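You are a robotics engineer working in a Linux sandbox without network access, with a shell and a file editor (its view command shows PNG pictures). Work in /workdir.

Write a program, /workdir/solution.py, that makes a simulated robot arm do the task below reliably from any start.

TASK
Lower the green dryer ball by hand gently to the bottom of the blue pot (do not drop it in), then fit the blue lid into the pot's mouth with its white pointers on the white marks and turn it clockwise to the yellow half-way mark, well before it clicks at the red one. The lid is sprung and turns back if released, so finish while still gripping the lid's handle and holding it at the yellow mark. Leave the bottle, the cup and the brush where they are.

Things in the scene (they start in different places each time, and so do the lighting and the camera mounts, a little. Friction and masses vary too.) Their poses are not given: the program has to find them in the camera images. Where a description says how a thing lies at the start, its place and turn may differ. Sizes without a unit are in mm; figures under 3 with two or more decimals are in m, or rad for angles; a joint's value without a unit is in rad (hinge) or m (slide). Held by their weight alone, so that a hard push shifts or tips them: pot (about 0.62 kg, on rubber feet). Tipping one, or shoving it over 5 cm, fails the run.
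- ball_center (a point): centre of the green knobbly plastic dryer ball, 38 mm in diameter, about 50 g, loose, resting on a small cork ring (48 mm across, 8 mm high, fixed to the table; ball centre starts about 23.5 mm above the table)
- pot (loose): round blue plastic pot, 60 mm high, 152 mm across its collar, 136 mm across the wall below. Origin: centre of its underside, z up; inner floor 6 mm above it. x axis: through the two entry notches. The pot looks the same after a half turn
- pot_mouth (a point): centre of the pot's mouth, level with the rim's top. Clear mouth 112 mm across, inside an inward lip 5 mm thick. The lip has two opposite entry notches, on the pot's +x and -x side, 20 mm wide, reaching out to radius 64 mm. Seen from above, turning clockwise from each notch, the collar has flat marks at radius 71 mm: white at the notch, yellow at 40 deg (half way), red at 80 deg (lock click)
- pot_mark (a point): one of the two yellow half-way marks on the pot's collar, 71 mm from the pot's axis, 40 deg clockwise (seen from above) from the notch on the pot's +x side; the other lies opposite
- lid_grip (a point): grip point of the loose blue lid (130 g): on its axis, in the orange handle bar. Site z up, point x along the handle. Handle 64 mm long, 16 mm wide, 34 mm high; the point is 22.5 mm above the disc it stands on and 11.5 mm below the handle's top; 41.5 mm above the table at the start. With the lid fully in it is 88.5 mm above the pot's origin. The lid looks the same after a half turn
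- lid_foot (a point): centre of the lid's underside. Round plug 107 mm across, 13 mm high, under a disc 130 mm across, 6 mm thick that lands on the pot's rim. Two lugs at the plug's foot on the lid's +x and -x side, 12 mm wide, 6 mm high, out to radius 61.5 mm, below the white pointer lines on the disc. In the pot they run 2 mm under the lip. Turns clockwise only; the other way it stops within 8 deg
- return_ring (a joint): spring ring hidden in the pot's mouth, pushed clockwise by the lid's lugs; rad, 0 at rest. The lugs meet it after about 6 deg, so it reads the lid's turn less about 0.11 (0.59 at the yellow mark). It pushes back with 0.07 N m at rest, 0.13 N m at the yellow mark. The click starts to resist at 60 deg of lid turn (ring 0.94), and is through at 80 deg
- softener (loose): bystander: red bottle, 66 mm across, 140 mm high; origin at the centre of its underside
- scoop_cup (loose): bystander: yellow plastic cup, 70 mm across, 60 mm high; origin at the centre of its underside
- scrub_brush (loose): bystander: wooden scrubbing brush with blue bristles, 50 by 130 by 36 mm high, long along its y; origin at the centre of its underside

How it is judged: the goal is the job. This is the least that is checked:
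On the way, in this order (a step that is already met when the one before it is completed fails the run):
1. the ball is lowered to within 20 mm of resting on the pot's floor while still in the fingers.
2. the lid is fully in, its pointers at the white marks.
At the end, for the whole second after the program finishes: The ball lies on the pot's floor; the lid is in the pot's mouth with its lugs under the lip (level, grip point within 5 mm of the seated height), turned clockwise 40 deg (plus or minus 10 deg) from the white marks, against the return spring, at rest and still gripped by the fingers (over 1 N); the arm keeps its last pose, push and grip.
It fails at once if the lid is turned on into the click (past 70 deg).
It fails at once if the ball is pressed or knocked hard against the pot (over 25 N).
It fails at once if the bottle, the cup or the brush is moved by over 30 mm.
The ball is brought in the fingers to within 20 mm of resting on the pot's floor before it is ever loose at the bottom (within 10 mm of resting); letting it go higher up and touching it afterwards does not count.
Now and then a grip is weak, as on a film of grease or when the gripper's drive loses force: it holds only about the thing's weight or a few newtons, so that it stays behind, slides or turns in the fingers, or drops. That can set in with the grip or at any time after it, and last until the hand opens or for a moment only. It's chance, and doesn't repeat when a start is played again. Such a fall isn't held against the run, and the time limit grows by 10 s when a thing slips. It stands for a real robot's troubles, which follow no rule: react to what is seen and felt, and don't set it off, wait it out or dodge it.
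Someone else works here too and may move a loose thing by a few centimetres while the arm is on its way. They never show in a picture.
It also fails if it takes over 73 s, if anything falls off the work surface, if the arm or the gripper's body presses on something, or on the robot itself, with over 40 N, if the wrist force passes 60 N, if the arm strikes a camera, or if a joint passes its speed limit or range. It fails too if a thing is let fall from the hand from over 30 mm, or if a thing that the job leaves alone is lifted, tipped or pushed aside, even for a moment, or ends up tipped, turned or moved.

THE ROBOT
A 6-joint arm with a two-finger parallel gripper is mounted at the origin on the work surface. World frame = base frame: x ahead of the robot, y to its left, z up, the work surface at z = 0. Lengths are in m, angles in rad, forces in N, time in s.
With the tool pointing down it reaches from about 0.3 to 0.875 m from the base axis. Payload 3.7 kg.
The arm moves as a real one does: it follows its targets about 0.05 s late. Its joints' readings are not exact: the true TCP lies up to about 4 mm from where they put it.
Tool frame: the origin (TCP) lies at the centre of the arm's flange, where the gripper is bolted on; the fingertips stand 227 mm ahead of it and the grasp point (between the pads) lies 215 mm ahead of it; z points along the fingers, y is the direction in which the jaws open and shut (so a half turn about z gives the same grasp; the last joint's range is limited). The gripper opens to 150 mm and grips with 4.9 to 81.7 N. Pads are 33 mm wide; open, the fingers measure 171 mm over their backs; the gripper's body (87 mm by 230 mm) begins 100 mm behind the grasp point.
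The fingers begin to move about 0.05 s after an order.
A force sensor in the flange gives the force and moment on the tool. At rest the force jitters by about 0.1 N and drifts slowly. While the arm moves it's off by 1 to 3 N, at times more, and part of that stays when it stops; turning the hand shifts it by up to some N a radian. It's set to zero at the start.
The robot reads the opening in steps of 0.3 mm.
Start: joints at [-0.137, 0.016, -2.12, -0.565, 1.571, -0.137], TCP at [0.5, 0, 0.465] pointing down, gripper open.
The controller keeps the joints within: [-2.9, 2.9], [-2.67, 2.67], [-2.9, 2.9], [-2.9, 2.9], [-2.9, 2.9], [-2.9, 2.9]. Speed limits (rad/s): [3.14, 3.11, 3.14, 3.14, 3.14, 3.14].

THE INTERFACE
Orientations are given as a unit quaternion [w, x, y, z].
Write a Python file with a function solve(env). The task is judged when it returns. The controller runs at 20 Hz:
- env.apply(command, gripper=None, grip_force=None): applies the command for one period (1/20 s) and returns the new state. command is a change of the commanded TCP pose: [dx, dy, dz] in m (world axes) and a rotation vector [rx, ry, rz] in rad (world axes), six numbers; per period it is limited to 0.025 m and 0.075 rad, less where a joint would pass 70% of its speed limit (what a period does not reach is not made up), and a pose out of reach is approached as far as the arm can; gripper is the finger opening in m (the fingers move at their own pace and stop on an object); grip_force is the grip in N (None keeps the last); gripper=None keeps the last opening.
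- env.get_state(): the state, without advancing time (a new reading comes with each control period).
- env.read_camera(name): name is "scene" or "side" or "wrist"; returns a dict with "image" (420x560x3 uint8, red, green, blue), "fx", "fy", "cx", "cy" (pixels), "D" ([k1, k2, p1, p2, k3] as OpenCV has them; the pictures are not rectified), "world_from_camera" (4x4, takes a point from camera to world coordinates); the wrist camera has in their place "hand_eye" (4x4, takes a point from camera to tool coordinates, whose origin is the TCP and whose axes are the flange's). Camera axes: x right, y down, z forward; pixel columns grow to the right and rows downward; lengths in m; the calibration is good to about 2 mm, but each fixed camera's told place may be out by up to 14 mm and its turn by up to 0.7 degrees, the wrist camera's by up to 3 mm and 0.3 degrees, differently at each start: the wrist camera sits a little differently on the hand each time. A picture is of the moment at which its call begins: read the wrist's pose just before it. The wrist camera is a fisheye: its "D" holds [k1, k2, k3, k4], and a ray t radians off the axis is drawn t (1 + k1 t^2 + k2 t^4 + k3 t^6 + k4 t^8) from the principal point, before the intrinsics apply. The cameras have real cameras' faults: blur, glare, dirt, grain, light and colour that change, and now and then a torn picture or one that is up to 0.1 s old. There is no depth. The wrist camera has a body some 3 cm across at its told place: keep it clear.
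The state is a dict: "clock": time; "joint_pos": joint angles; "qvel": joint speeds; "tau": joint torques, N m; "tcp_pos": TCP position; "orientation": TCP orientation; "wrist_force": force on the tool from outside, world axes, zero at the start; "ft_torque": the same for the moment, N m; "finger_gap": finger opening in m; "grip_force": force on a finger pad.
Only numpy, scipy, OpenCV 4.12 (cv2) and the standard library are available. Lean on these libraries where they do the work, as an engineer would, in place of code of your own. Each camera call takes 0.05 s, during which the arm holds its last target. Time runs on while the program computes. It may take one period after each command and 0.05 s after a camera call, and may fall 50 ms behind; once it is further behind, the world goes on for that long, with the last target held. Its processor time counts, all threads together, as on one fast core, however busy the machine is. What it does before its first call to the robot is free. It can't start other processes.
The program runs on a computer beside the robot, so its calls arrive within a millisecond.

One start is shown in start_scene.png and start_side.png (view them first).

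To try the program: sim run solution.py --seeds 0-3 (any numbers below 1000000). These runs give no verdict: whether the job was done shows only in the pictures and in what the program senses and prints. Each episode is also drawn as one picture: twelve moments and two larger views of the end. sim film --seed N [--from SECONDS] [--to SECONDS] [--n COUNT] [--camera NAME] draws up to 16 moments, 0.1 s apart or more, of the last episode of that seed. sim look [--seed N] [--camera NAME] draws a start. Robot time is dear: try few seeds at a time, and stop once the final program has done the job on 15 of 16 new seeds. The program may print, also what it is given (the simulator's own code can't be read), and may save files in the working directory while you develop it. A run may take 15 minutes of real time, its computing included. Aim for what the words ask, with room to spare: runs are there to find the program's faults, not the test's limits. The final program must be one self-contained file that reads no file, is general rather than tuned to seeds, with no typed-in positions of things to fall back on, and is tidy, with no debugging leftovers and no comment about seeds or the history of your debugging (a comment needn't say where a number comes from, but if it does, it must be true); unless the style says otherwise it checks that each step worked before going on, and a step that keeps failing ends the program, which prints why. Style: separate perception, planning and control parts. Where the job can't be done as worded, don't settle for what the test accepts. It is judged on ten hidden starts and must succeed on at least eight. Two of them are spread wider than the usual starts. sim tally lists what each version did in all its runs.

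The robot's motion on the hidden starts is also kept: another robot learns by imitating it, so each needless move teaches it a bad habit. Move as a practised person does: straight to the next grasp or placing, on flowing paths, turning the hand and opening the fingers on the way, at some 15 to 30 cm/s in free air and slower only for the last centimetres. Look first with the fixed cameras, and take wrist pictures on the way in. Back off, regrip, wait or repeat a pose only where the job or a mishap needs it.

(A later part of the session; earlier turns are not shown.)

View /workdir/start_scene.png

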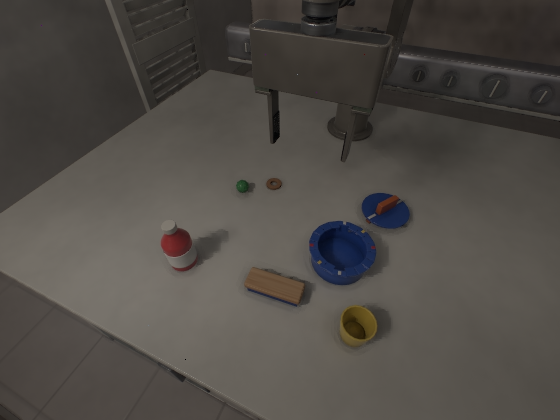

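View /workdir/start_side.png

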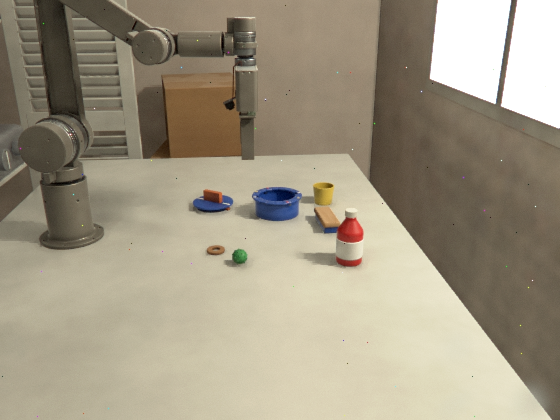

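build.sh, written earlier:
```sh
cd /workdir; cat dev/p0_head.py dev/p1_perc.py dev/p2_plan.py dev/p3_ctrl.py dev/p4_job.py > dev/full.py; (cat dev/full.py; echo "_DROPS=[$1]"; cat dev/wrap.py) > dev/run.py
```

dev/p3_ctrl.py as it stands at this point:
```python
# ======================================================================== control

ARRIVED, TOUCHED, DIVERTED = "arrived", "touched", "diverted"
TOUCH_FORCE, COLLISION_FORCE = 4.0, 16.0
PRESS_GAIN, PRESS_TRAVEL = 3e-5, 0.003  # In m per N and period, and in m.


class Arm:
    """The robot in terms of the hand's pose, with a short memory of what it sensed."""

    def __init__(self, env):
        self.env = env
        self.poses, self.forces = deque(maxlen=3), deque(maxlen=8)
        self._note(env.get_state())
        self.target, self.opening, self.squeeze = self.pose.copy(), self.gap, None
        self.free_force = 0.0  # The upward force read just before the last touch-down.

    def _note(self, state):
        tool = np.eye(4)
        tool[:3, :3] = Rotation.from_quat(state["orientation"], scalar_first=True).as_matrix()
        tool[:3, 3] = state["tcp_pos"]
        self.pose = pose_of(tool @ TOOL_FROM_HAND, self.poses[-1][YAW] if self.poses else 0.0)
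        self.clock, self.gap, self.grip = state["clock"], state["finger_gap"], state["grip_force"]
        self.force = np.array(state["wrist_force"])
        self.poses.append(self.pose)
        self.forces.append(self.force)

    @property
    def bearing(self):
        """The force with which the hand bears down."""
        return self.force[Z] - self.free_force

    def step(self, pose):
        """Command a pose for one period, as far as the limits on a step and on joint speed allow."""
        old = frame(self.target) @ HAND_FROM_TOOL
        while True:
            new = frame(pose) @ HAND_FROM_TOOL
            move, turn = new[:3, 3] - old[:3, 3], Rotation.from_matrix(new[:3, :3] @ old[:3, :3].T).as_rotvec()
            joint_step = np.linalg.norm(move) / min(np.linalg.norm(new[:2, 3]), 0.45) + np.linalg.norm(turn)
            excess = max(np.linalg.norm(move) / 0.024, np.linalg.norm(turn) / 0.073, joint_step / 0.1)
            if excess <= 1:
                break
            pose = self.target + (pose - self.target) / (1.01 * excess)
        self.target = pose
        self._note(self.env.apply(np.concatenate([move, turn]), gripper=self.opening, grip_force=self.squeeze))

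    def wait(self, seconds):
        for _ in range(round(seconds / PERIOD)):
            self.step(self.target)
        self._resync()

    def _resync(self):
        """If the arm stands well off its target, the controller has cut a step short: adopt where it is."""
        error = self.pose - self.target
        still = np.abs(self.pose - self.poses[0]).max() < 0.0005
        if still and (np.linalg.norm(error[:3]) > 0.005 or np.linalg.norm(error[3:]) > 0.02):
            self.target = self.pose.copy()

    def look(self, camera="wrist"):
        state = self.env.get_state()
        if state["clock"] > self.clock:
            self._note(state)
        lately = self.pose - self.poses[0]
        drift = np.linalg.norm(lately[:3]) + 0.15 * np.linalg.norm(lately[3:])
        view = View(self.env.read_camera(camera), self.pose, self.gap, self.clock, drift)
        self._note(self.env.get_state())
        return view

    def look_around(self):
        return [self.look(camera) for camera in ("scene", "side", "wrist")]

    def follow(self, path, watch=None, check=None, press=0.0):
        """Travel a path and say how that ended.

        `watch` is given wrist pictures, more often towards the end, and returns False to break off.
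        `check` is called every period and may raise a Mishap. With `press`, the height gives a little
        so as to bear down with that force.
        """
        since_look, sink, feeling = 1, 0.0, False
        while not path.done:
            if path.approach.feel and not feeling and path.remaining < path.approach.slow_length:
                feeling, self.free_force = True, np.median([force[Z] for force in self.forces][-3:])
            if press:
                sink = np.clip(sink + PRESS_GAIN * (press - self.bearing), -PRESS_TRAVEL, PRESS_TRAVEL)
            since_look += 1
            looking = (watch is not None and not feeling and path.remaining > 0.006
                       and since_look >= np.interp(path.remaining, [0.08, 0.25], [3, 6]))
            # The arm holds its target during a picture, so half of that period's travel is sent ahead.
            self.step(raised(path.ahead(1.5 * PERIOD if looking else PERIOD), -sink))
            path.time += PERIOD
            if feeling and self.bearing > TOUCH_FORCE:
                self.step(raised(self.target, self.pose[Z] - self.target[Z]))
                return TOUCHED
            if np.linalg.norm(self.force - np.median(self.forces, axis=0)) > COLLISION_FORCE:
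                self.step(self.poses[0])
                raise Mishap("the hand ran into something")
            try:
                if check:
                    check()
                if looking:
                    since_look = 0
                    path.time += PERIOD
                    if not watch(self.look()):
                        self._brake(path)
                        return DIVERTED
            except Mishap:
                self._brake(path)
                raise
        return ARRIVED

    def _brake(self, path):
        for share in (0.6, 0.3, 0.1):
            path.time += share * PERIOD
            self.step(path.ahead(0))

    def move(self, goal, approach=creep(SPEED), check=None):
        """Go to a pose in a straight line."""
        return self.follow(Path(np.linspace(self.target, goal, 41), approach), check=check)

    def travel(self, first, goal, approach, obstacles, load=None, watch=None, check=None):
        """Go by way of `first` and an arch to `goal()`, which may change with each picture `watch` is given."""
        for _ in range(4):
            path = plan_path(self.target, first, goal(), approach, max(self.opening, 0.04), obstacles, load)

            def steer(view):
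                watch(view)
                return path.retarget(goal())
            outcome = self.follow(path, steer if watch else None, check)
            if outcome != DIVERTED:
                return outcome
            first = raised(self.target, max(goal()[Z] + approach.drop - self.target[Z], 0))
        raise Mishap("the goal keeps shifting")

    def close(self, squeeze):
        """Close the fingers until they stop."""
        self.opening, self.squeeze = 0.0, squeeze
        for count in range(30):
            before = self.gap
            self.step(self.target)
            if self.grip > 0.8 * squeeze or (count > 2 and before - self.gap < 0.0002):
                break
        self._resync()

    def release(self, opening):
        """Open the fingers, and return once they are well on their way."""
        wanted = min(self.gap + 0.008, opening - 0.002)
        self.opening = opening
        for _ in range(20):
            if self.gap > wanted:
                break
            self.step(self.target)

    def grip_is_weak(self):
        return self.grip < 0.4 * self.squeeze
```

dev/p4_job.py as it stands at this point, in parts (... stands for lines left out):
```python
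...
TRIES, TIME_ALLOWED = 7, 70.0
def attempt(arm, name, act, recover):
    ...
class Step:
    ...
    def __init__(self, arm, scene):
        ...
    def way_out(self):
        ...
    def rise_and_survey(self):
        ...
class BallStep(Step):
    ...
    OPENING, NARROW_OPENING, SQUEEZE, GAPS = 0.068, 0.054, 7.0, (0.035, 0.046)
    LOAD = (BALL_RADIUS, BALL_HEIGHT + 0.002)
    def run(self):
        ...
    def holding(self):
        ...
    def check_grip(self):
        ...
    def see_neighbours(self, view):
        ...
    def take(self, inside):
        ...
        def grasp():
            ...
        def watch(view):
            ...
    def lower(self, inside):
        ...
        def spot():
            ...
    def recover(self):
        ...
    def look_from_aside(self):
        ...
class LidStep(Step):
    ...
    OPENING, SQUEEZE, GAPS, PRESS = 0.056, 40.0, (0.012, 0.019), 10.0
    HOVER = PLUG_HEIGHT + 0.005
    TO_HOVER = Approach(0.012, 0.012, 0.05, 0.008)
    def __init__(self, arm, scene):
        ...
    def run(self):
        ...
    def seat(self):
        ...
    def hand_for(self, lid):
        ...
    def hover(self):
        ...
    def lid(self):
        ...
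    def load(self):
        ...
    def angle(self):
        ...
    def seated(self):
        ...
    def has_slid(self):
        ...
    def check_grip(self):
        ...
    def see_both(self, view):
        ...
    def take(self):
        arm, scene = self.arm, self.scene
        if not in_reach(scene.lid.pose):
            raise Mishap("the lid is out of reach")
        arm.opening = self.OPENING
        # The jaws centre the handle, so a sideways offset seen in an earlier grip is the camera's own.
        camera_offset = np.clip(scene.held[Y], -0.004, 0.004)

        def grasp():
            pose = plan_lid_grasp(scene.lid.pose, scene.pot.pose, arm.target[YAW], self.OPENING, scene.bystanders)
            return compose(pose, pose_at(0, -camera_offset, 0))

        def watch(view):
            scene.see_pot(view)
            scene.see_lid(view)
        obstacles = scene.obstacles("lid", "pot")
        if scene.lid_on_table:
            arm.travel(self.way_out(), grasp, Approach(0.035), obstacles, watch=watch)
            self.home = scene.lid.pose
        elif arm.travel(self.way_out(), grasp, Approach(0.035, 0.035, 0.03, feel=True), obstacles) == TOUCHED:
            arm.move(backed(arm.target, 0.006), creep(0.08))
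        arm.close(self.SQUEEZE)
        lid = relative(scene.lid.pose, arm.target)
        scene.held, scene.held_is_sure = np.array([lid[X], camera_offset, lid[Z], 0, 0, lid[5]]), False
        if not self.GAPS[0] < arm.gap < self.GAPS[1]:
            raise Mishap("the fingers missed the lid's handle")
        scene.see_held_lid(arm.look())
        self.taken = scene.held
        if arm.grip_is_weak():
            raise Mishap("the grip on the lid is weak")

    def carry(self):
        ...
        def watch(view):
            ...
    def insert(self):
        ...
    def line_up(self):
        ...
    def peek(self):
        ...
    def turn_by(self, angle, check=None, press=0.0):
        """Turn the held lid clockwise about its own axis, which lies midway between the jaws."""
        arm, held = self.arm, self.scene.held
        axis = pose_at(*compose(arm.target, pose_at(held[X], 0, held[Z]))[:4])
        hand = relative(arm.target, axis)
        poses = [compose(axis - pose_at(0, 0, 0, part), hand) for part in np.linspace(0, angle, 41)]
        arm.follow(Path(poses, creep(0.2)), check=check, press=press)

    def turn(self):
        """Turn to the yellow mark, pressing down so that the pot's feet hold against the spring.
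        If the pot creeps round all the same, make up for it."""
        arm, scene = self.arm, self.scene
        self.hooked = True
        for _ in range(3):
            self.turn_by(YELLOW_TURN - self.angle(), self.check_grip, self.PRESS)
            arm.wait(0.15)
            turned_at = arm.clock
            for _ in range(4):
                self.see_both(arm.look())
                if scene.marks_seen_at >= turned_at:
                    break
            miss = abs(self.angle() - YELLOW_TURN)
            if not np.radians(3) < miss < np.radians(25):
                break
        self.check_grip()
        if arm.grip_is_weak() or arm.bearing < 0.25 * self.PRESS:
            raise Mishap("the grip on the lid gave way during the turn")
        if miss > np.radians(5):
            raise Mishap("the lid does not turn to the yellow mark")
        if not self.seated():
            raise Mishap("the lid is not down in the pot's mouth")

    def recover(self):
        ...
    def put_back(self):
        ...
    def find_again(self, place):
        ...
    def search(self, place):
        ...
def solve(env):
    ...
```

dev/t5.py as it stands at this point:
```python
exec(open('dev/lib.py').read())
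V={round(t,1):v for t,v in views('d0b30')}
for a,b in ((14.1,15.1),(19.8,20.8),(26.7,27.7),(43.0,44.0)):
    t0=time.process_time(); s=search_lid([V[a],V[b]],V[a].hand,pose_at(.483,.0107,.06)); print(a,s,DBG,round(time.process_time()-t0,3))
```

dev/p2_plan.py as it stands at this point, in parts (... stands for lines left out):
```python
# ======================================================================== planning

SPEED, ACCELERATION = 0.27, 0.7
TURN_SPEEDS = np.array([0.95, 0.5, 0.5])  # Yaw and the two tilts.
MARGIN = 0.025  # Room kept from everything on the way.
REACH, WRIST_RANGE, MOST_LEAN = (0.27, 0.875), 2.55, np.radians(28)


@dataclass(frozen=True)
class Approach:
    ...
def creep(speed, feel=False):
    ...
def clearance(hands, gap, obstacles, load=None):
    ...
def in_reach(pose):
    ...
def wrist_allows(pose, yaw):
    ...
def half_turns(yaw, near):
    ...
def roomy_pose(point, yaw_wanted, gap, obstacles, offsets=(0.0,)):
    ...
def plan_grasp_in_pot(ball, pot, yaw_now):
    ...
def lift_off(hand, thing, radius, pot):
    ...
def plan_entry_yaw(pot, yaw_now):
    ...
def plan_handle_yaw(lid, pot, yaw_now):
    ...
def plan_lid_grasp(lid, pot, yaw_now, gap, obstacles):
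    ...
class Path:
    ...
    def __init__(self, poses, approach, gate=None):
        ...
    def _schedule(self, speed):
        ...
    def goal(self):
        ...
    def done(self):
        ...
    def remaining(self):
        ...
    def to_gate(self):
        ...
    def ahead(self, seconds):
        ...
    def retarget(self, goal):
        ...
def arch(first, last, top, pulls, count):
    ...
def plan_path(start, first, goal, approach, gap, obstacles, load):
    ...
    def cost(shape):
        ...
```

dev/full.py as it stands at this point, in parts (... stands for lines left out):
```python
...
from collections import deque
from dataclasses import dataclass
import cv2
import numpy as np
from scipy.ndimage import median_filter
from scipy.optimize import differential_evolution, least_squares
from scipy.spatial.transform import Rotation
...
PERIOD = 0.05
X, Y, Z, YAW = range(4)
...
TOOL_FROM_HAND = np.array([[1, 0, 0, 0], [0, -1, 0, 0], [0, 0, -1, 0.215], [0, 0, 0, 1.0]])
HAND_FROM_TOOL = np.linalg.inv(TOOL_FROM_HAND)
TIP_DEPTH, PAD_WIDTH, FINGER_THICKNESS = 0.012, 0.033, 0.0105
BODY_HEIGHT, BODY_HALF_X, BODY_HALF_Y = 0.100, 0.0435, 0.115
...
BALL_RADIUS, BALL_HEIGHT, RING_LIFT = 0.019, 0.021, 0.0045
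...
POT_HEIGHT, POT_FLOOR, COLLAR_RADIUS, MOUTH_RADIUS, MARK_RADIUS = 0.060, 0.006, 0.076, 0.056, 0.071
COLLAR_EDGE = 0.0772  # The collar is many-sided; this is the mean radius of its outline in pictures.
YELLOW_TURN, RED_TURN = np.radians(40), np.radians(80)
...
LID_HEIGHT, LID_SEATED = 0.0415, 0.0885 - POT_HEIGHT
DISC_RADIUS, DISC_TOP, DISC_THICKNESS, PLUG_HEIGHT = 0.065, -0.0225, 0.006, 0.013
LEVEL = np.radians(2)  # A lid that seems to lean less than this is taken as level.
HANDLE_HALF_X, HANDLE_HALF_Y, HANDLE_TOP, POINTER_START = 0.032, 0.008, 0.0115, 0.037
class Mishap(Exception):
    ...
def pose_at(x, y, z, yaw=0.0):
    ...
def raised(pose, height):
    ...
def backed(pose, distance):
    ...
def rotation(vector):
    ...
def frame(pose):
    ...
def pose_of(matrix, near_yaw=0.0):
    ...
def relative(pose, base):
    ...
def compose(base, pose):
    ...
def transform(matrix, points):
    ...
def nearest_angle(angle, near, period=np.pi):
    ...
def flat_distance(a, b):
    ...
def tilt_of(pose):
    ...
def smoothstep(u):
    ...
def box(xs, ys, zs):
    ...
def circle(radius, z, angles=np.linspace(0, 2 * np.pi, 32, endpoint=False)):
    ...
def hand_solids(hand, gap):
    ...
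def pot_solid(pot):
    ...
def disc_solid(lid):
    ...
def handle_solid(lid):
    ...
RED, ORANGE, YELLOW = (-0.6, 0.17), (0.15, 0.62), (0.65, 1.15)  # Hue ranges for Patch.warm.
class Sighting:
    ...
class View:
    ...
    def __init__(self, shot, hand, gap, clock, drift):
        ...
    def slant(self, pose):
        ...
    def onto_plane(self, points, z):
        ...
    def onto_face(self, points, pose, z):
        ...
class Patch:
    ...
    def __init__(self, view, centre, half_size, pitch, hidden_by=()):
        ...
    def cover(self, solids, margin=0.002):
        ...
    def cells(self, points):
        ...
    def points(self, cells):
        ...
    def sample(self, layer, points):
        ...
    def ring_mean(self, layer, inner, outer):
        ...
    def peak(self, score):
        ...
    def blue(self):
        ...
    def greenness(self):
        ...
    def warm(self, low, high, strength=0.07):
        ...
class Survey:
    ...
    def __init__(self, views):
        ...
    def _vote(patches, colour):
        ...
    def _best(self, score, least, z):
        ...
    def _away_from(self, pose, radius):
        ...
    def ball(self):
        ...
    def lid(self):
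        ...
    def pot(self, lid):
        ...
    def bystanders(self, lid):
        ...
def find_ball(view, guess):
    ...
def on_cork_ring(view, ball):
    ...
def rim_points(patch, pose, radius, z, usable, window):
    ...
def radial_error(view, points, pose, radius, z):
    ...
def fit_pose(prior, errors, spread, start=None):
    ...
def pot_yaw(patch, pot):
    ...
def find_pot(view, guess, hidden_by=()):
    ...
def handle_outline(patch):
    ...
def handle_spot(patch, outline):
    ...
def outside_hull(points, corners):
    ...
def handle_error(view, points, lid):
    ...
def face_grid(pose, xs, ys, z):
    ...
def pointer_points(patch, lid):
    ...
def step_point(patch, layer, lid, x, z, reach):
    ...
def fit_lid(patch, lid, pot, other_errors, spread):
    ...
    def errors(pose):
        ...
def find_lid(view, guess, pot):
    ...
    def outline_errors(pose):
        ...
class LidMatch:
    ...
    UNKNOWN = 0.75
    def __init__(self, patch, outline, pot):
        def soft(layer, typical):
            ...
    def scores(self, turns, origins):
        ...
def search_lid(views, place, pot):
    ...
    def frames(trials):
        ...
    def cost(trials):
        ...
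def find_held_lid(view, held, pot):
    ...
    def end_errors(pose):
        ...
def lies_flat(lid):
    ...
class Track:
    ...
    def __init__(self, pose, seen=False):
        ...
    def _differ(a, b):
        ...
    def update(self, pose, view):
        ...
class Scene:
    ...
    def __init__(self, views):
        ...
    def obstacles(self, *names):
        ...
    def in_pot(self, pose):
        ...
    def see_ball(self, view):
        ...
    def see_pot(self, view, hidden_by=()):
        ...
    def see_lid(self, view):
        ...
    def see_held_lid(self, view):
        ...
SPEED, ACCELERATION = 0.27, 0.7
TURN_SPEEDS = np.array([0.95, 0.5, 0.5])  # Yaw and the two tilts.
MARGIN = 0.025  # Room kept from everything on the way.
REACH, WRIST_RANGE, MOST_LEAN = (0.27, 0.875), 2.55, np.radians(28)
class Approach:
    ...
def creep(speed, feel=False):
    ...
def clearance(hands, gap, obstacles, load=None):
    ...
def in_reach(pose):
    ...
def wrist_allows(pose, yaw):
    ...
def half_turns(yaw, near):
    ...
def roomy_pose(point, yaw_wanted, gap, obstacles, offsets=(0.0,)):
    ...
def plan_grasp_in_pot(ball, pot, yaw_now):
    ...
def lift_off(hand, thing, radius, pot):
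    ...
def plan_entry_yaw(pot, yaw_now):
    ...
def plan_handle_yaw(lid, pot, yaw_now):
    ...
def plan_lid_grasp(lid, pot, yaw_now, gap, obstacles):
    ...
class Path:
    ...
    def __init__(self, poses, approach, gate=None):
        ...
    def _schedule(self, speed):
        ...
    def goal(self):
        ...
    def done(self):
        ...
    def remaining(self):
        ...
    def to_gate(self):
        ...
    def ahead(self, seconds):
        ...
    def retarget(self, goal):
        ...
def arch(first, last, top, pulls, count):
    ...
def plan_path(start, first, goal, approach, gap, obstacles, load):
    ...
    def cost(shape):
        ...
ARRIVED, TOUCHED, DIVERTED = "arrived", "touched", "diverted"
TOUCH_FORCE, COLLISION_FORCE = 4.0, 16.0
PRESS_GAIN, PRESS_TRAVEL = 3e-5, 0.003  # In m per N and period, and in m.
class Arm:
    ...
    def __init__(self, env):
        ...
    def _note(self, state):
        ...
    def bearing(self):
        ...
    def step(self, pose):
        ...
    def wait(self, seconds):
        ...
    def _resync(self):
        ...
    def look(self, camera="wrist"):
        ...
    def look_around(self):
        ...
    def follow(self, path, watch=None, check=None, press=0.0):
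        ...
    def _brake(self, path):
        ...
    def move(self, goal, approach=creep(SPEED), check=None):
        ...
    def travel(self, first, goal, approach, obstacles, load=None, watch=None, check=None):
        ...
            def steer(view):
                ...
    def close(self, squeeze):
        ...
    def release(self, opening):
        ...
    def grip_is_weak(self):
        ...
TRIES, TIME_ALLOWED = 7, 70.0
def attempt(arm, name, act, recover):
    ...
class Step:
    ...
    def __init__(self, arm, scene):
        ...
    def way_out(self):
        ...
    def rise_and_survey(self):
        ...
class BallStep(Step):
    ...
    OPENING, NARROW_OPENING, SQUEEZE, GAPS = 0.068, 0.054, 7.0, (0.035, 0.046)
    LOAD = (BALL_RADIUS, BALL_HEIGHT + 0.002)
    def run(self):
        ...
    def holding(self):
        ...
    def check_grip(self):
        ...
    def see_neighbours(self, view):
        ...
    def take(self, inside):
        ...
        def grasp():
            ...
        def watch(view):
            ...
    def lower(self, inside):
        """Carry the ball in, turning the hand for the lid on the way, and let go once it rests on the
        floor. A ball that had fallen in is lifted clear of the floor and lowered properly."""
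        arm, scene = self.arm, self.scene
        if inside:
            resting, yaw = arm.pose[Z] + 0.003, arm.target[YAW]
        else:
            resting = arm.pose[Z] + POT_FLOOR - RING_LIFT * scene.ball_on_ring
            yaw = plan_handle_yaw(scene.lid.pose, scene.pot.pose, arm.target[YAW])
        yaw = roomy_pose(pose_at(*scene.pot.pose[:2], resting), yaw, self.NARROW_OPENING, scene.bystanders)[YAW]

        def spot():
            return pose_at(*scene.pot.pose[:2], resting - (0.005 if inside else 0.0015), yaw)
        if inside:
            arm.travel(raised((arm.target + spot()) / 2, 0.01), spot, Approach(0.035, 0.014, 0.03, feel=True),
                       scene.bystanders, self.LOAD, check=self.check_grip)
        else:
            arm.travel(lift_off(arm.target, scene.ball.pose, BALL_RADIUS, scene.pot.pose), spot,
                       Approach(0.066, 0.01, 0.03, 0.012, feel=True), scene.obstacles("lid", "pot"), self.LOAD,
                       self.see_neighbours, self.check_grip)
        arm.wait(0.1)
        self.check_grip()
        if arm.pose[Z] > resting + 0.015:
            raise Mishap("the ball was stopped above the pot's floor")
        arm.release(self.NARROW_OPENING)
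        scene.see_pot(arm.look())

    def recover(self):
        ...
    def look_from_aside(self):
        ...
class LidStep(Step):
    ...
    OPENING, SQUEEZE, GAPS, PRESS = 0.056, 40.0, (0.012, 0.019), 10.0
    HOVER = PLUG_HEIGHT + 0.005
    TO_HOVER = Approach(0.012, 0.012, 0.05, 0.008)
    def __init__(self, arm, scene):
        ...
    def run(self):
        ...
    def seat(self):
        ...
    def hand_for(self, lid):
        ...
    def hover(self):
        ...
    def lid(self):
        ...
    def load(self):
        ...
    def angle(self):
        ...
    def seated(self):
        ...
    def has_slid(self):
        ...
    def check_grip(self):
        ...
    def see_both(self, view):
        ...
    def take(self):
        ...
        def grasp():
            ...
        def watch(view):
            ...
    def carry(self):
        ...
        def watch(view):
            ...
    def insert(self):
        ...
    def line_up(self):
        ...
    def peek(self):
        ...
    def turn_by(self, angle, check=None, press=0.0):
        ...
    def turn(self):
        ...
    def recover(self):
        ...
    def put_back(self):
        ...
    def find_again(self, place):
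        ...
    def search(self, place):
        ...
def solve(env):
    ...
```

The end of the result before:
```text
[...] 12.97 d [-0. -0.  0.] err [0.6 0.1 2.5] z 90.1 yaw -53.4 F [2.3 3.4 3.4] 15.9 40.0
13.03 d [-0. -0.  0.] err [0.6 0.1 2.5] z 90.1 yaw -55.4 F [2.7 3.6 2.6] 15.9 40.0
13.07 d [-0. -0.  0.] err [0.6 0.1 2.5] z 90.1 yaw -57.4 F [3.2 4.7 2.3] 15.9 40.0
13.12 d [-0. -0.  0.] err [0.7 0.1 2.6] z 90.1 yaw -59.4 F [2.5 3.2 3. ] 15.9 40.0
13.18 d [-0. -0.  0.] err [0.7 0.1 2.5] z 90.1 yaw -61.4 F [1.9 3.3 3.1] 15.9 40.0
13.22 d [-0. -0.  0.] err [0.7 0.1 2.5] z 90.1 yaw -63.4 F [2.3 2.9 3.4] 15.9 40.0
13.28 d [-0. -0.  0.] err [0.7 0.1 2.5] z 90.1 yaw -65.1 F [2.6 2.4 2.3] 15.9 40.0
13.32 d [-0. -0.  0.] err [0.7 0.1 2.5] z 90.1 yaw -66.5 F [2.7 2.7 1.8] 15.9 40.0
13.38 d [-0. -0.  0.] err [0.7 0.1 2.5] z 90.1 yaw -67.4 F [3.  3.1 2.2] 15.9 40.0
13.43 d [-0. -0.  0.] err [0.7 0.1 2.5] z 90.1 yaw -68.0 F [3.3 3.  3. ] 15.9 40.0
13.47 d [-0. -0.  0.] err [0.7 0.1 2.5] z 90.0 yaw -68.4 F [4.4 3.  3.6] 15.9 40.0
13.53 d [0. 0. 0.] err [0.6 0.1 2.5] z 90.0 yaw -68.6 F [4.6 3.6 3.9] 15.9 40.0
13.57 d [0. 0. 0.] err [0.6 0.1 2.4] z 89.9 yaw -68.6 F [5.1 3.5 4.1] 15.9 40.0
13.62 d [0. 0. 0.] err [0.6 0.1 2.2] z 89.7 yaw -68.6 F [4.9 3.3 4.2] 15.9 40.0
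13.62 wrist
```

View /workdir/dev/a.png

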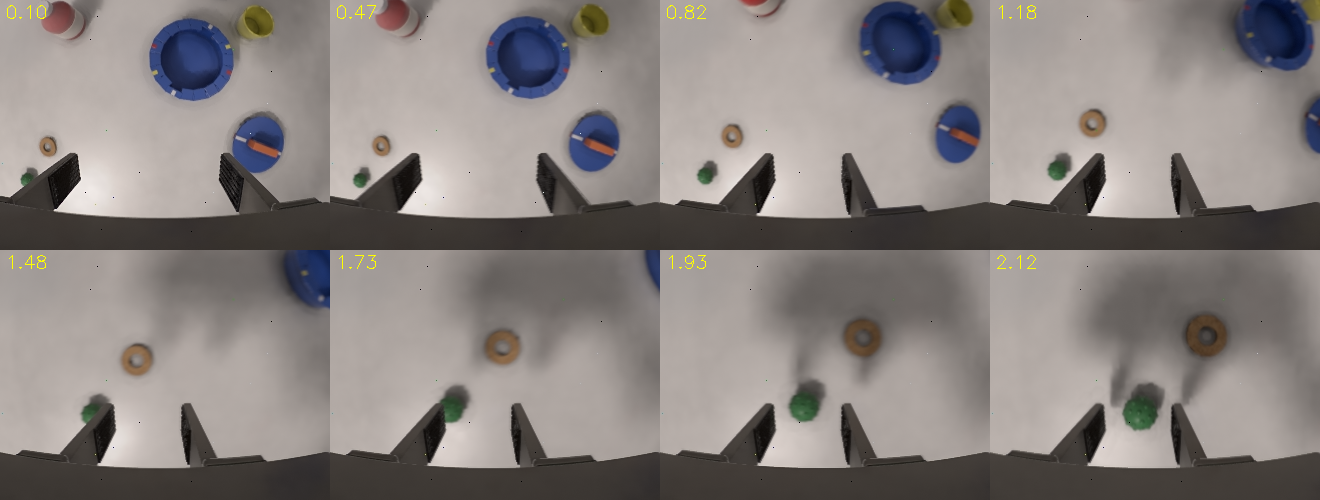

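```bash
cd /workdir; python3 - <<'E'
exec(open('dev/ed.py').read())
sub(C,[("3e-5, 0.003","4e-5, 0.005")])
sub(J,[("if arm.grip_is_weak() or arm.bearing < 0.25 * self.PRESS:","if arm.grip_is_weak():")])
E
sh dev/build.sh; cat > dev/plot.py <<'E'
exec(open('dev/lib.py').read())
rows=[]
for h in sys.argv[1:]:
    S=[e[4] if e[0]=='a' else e[2] for e in load(h)]; S=list({s['clock']:s for s in S}.values())
    t=np.array([s['clock'] for s in S]);Q=np.array([hand_of(s) for s in S]);v=np.linalg.norm(np.diff(Q[:,:3],axis=0),axis=1)/np.diff(t)
    im=np.full((300,1500,3),255,np.uint8)
    def pl(x,y,c): cv2.polylines(im,[np.column_stack([x,290-y]).astype(np.int32)],False,c,1,cv2.LINE_AA)
    for k in (.1,.2,.3): pl(np.array([0,1100]),np.array([k,k])*800,(220,220,220))
    pl(t[1:]*75,v*800,(0,0,220));pl(t*75,Q[:,2]*800,(200,0,0));pl(t*75,140+Q[:,3]*60,(0,150,0));pl(t*75,np.array([s['finger_gap'] for s in S])*800,(0,0,0))
    pl(1300+Q[:,1]*480,Q[:,2]*480+150,(200,0,0));pl(1300+Q[:,1]*480,(Q[:,0]-.35)*480,(0,120,120))
    rows.append(im)
cv2.imwrite('dev/a.png',np.vstack(rows))
E
python3 dev/plot.py b3897 0ca64 b6e55 65058
```

View /workdir/dev/a.png

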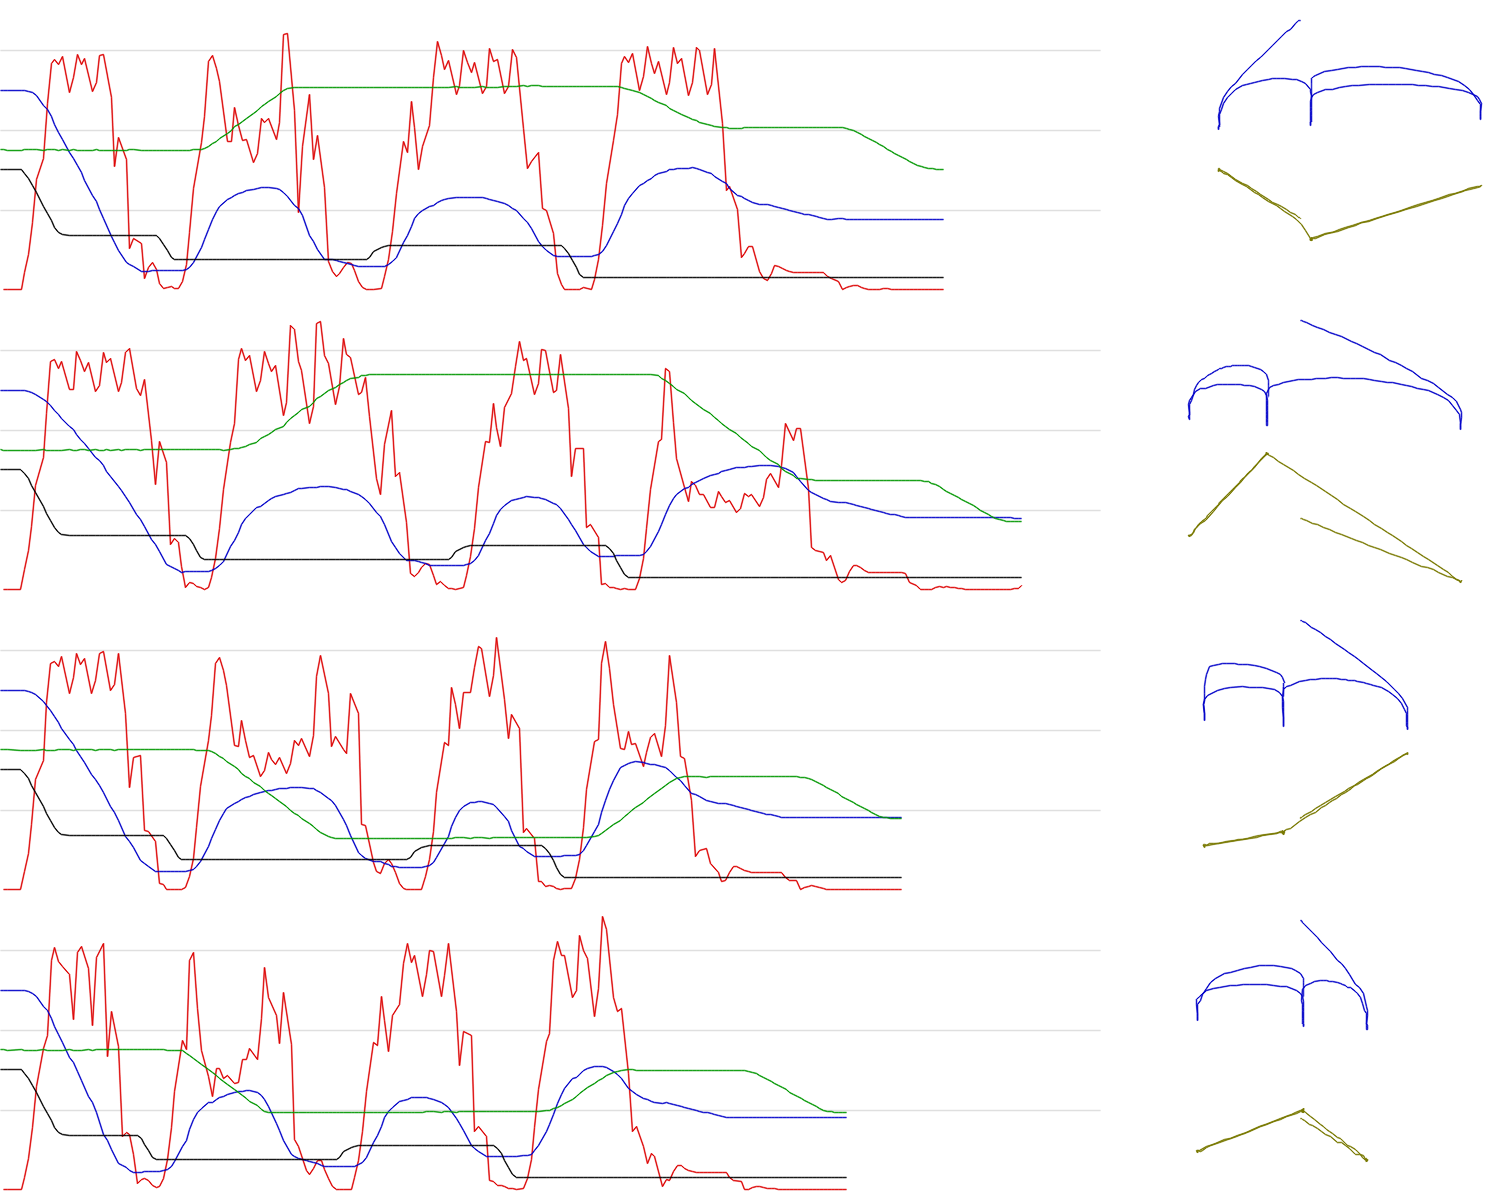

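```bash
cd /workdir; sed -i 's/^SPEED, ACCELERATION = 0.27/SPEED, ACCELERATION = 0.25/; s/creep(0.2)), check/creep(0.19)), check/' dev/p2_plan.py dev/p4_job.py; sh dev/build.sh; cp dev/full.py solution.py; python3 - <<'E'
import ast,re
s=open('solution.py').read();t=ast.parse(s)
names=set()
for n in ast.walk(t):
    if isinstance(n,(ast.FunctionDef,ast.ClassDef)): names.add(n.name)
    if isinstance(n,ast.Name) and isinstance(n.ctx,ast.Store): names.add(n.id)
    if isinstance(n,ast.Attribute) and isinstance(n.ctx,ast.Store): names.add(n.attr)
print([n for n in names if len(re.findall(r'\b'+n+r'\b',s))<2], len(s.splitlines()), max(map(len,s.splitlines())))
E
sim run solution.py --seeds 100-103
```

```text
['solve'] 1515 119
seed 100: ran (13.68 s, 0.08 s of it while the program computed)
  peaks (forces smoothed over 0.04 s; joint_speed as a share of its limit): {'wrist_N': 9.2, 'joint_speed': 0.35}
  printed:
    Done at 12.4 s: the ball is in the pot; the lid is held 40.0 degrees from the white marks, gripped with 40 N and pressed down with 11 N.
seed 101: ran (14.72 s, 0.07 s of it while the program computed)
  peaks (forces smoothed over 0.04 s; joint_speed as a share of its limit): {'wrist_N': 14.79, 'joint_speed': 0.6}
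  printed:
    Done at 13.4 s: the ball is in the pot; the lid is held 40.1 degrees from the white marks, gripped with 40 N and pressed down with 10 N.
seed 102: ran (14.72 s, 0.07 s of it while the program computed)
  peaks (forces smoothed over 0.04 s; joint_speed as a share of its limit): {'wrist_N': 17.86, 'joint_speed': 0.63}; upsets: ['pot was moved 26 mm at 0.6 s']
  printed:
    Done at 13.4 s: the ball is in the pot; the lid is held 37.6 degrees from the white marks, gripped with 40 N and pressed down with 10 N.
seed 103: ran (17.07 s, 0.07 s of it while the program computed)
  peaks (forces smoothed over 0.04 s; joint_speed as a share of its limit): {'wrist_N': 9.86, 'joint_speed': 0.62}; upsets: ['pot was moved 18 mm at 0.8 s']
  printed:
    Done at 15.8 s: the ball is in the pot; the lid is held 40.1 degrees from the white marks, gripped with 40 N and pressed down with 10 N.
seed 100 drawn, picture: /workdir/pics/film_21_100.png
seed 101 drawn, picture: /workdir/pics/film_21_101.png
seed 102 drawn, picture: /workdir/pics/film_21_102.png
seed 103 drawn, picture: /workdir/pics/film_21_103.png
4 run
```

```bash
cd /workdir; cat > dev/ends.py <<'E'
import sys,glob,cv2,numpy as np
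t=[]
for s in sys.argv[1:]:
    f=max(glob.glob(f'/workdir/pics/film_*_{s}.png'),key=lambda n:int(n.split('_')[1]));im=cv2.imread(f)
    a=cv2.resize(im[855:955,230:355],None,fx=3,fy=3,interpolation=cv2.INTER_CUBIC);cv2.putText(a,s,(5,20),0,.7,(0,255,255),2)
    g=150/np.median(a);a=np.clip(a*g,0,255).astype(np.uint8)
    t.append(np.vstack([a,cv2.resize(im[0:225,0:300],(375,281)),cv2.resize(im[450:675,900:1200],(375,281))]))
cv2.imwrite('/workdir/dev/a.png',np.hstack(t))
E
python3 dev/ends.py 100 101 102 103
```

View /workdir/dev/a.png

View /workdir/pics/film_21_103.png

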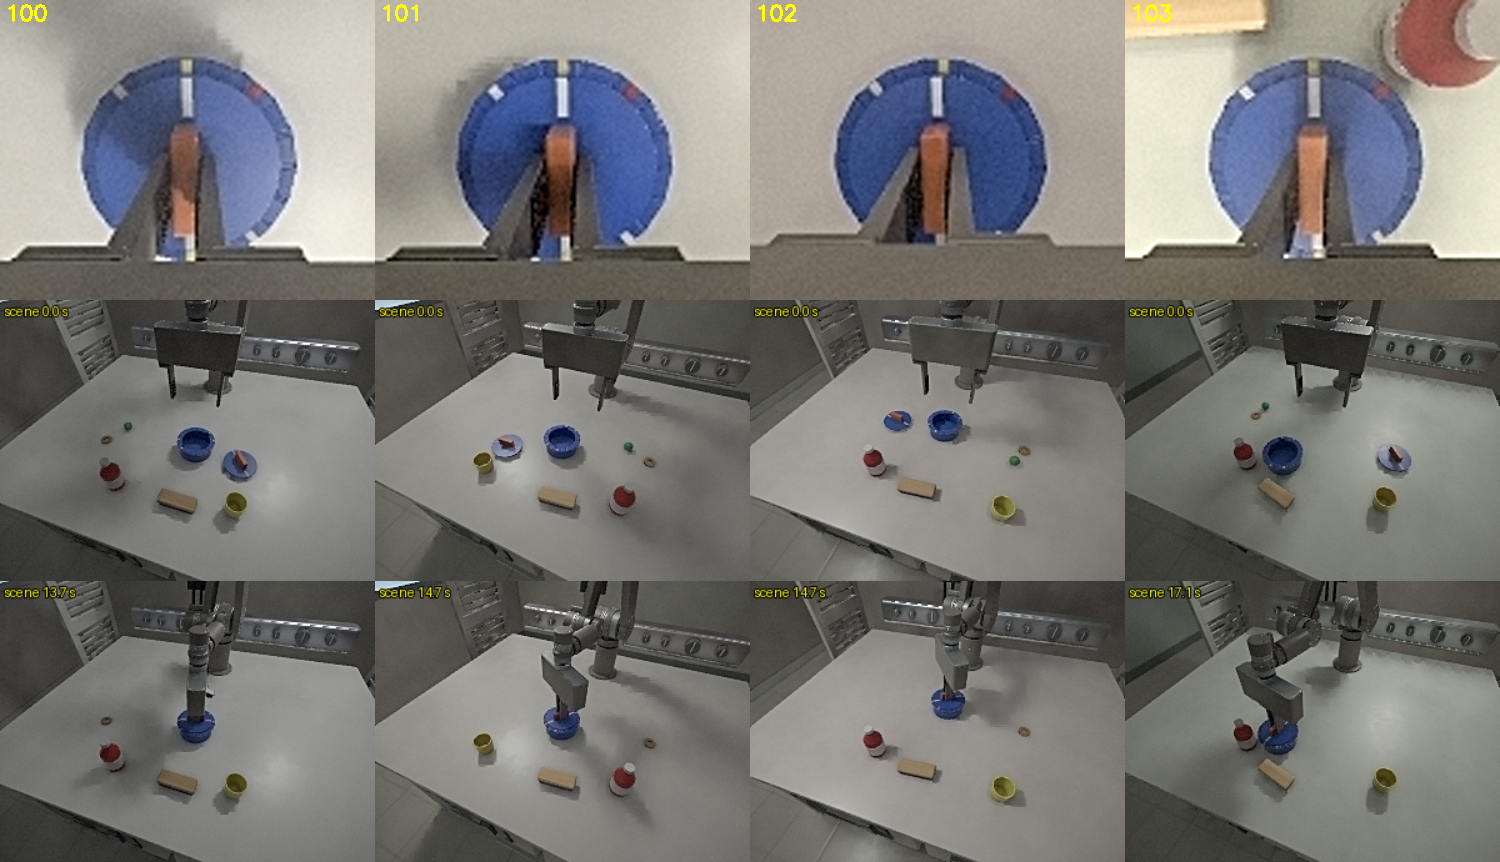

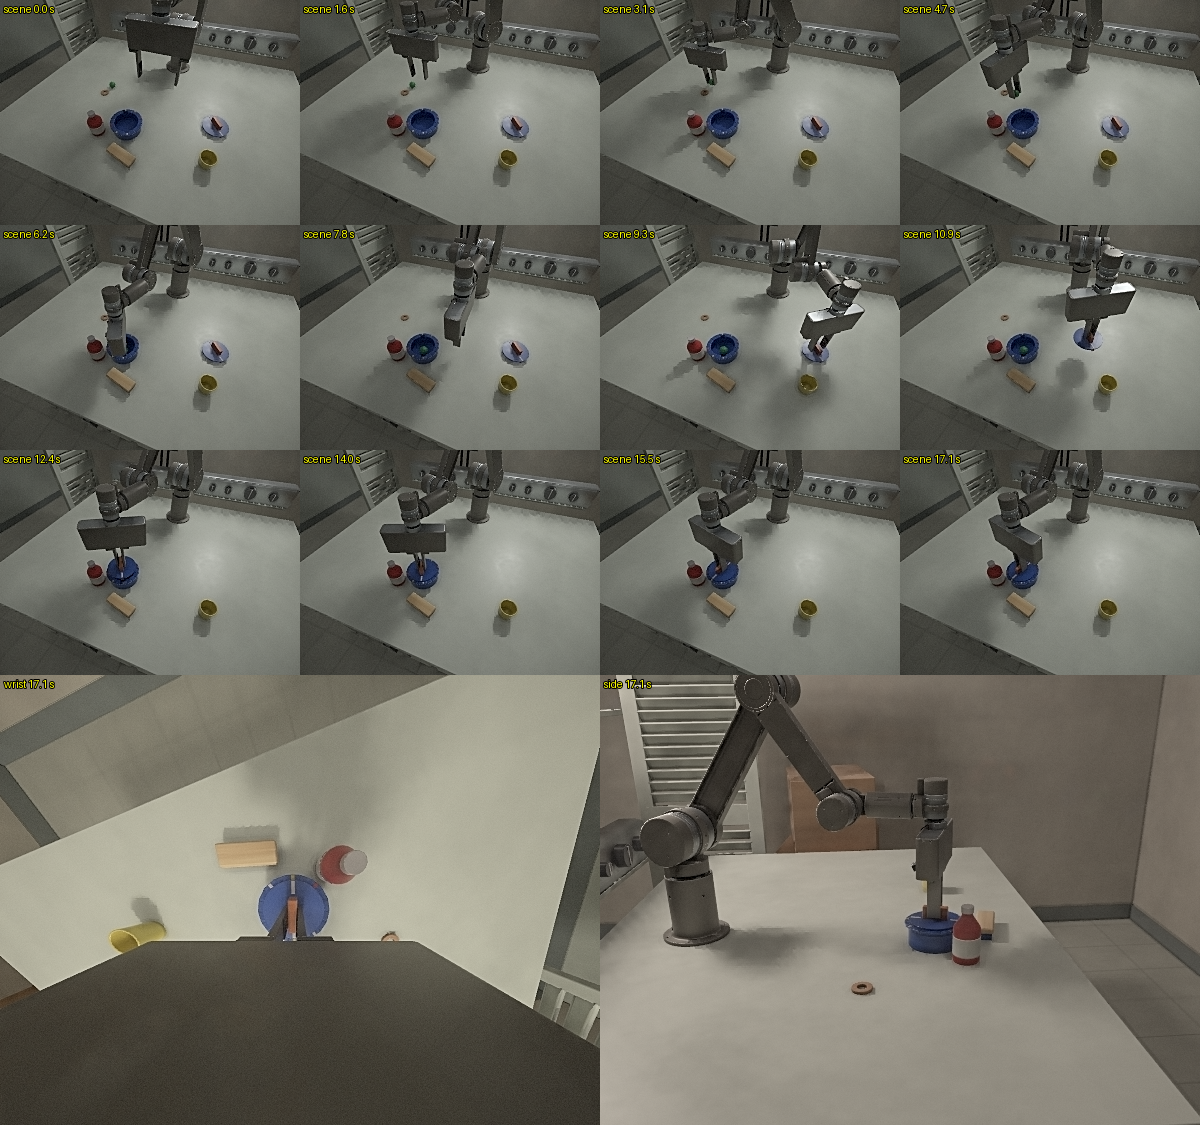

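```bash
cd /workdir; python3 - <<'E'
exec(open('dev/ed.py').read())
sub(J,[('''        yaw = roomy_pose(pose_at(*scene.pot.pose[:2], resting), yaw, self.NARROW_OPENING, scene.bystanders)[YAW]

        def spot():
            return pose_at(*scene.pot.pose[:2], resting - (0.005 if inside else 0.0015), yaw)
''','''
        def spot():
            nonlocal yaw
            point = pose_at(*scene.pot.pose[:2], resting - (0.005 if inside else 0.0015))
            pose = roomy_pose(point, yaw, self.NARROW_OPENING, scene.bystanders)
            yaw = pose[YAW]
            return pose
''')])
E
sh dev/build.sh; cp dev/full.py solution.py; sim run solution.py --seeds 200-203 | grep -v drawn;  python3 dev/ends.py 200 201 202 203
```

View /workdir/dev/a.png

```text
seed 200: ran (12.38 s, 0.08 s of it while the program computed)
  peaks (forces smoothed over 0.04 s; joint_speed as a share of its limit): {'wrist_N': 23.81, 'joint_speed': 0.48}
  printed:
    Done at 11.1 s: the ball is in the pot; the lid is held 40.1 degrees from the white marks, gripped with 40 N and pressed down with 11 N.
seed 201: ran (13.23 s, 0.08 s of it while the program computed)
  peaks (forces smoothed over 0.04 s; joint_speed as a share of its limit): {'wrist_N': 10.38, 'joint_speed': 0.47}
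  printed:
    Done at 11.9 s: the ball is in the pot; the lid is held 38.5 degrees from the white marks, gripped with 40 N and pressed down with 11 N.
seed 202: ran (14.38 s, 0.08 s of it while the program computed)
  peaks (forces smoothed over 0.04 s; joint_speed as a share of its limit): {'wrist_N': 10.14, 'joint_speed': 0.39}
  printed:
    Done at 13.1 s: the ball is in the pot; the lid is held 38.4 degrees from the white marks, gripped with 40 N and pressed down with 9 N.
seed 203: ran (13.83 s, 0.08 s of it while the program computed)
  peaks (forces smoothed over 0.04 s; joint_speed as a share of its limit): {'wrist_N': 16.63, 'joint_speed': 0.45}; upsets: ['pot was moved 23 mm at 3.0 s']
  printed:
    Done at 12.5 s: the ball is in the pot; the lid is held 40.0 degrees from the white marks, gripped with 40 N and pressed down with 10 N.
4 run
```

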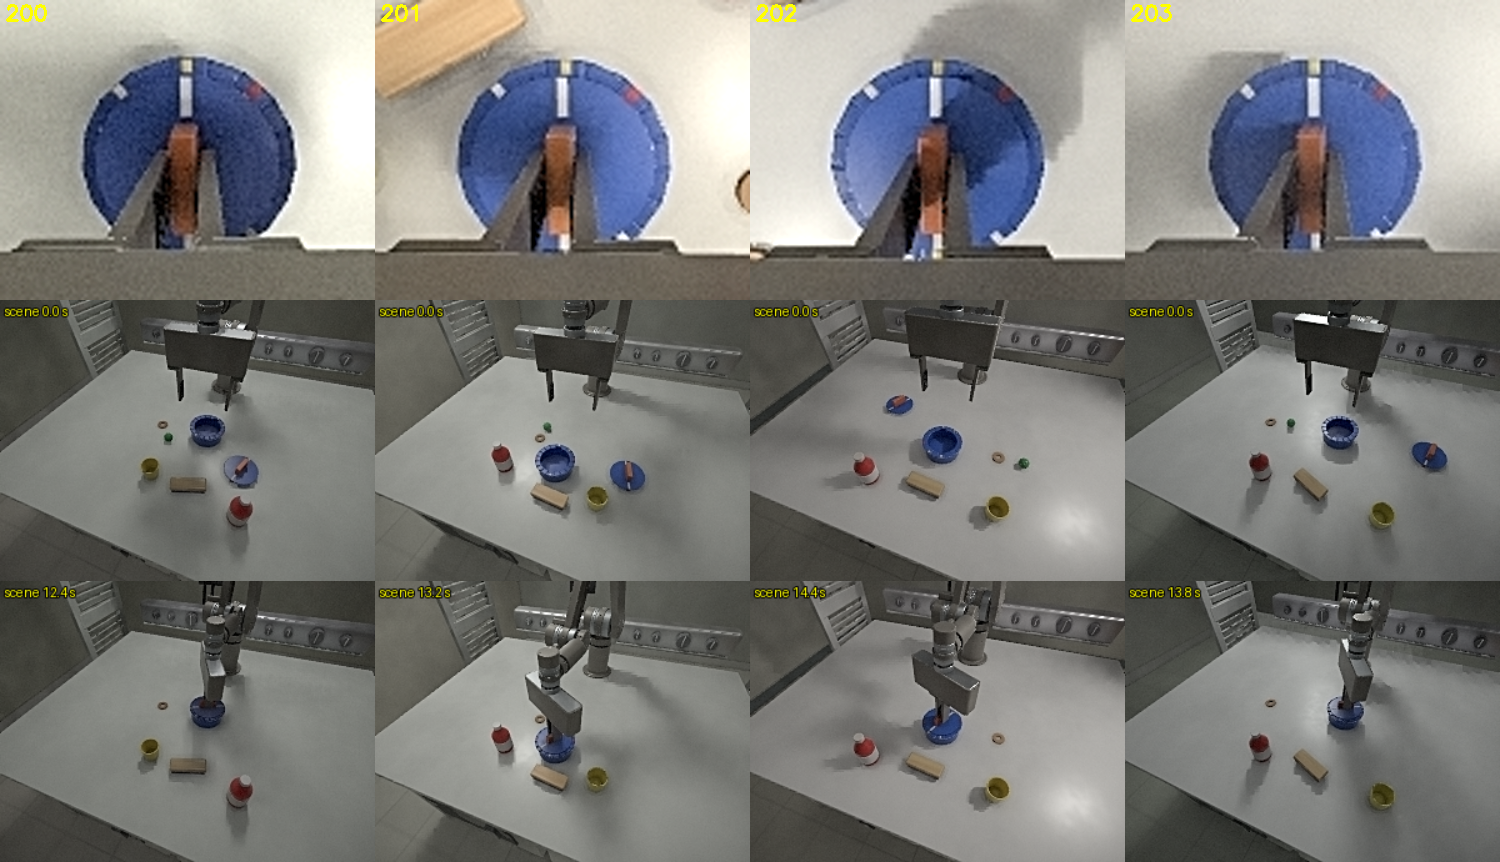

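```bash
cd /workdir; sim run solution.py --seeds 204-207 | grep -v drawn;  python3 dev/ends.py 204 205 206 207
```

View /workdir/dev/a.png

```text
seed 204: ran (13.68 s, 0.08 s of it while the program computed)
  peaks (forces smoothed over 0.04 s; joint_speed as a share of its limit): {'wrist_N': 13.04, 'joint_speed': 0.36}
  printed:
    Done at 12.4 s: the ball is in the pot; the lid is held 40.1 degrees from the white marks, gripped with 40 N and pressed down with 10 N.
seed 205: ran (13.53 s, 0.08 s of it while the program computed)
  peaks (forces smoothed over 0.04 s; joint_speed as a share of its limit): {'wrist_N': 11.13, 'joint_speed': 0.55}; upsets: ['pot was moved 21 mm at 0.6 s']
  printed:
    Done at 12.2 s: the ball is in the pot; the lid is held 40.1 degrees from the white marks, gripped with 40 N and pressed down with 10 N.
seed 206: ran (13.92 s, 0.07 s of it while the program computed)
  peaks (forces smoothed over 0.04 s; joint_speed as a share of its limit): {'wrist_N': 9.56, 'joint_speed': 0.64}; upsets: ['pot was moved 22 mm at 3.7 s']
  printed:
    Done at 12.6 s: the ball is in the pot; the lid is held 37.3 degrees from the white marks, gripped with 40 N and pressed down with 11 N.
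seed 207: ran (12.78 s, 0.08 s of it while the program computed)
  peaks (forces smoothed over 0.04 s; joint_speed as a share of its limit): {'wrist_N': 8.65, 'joint_speed': 0.62}; upsets: ['pot was moved 16 mm at 0.6 s']
  printed:
    Done at 11.5 s: the ball is in the pot; the lid is held 37.2 degrees from the white marks, gripped with 40 N and pressed down with 10 N.
4 run
```

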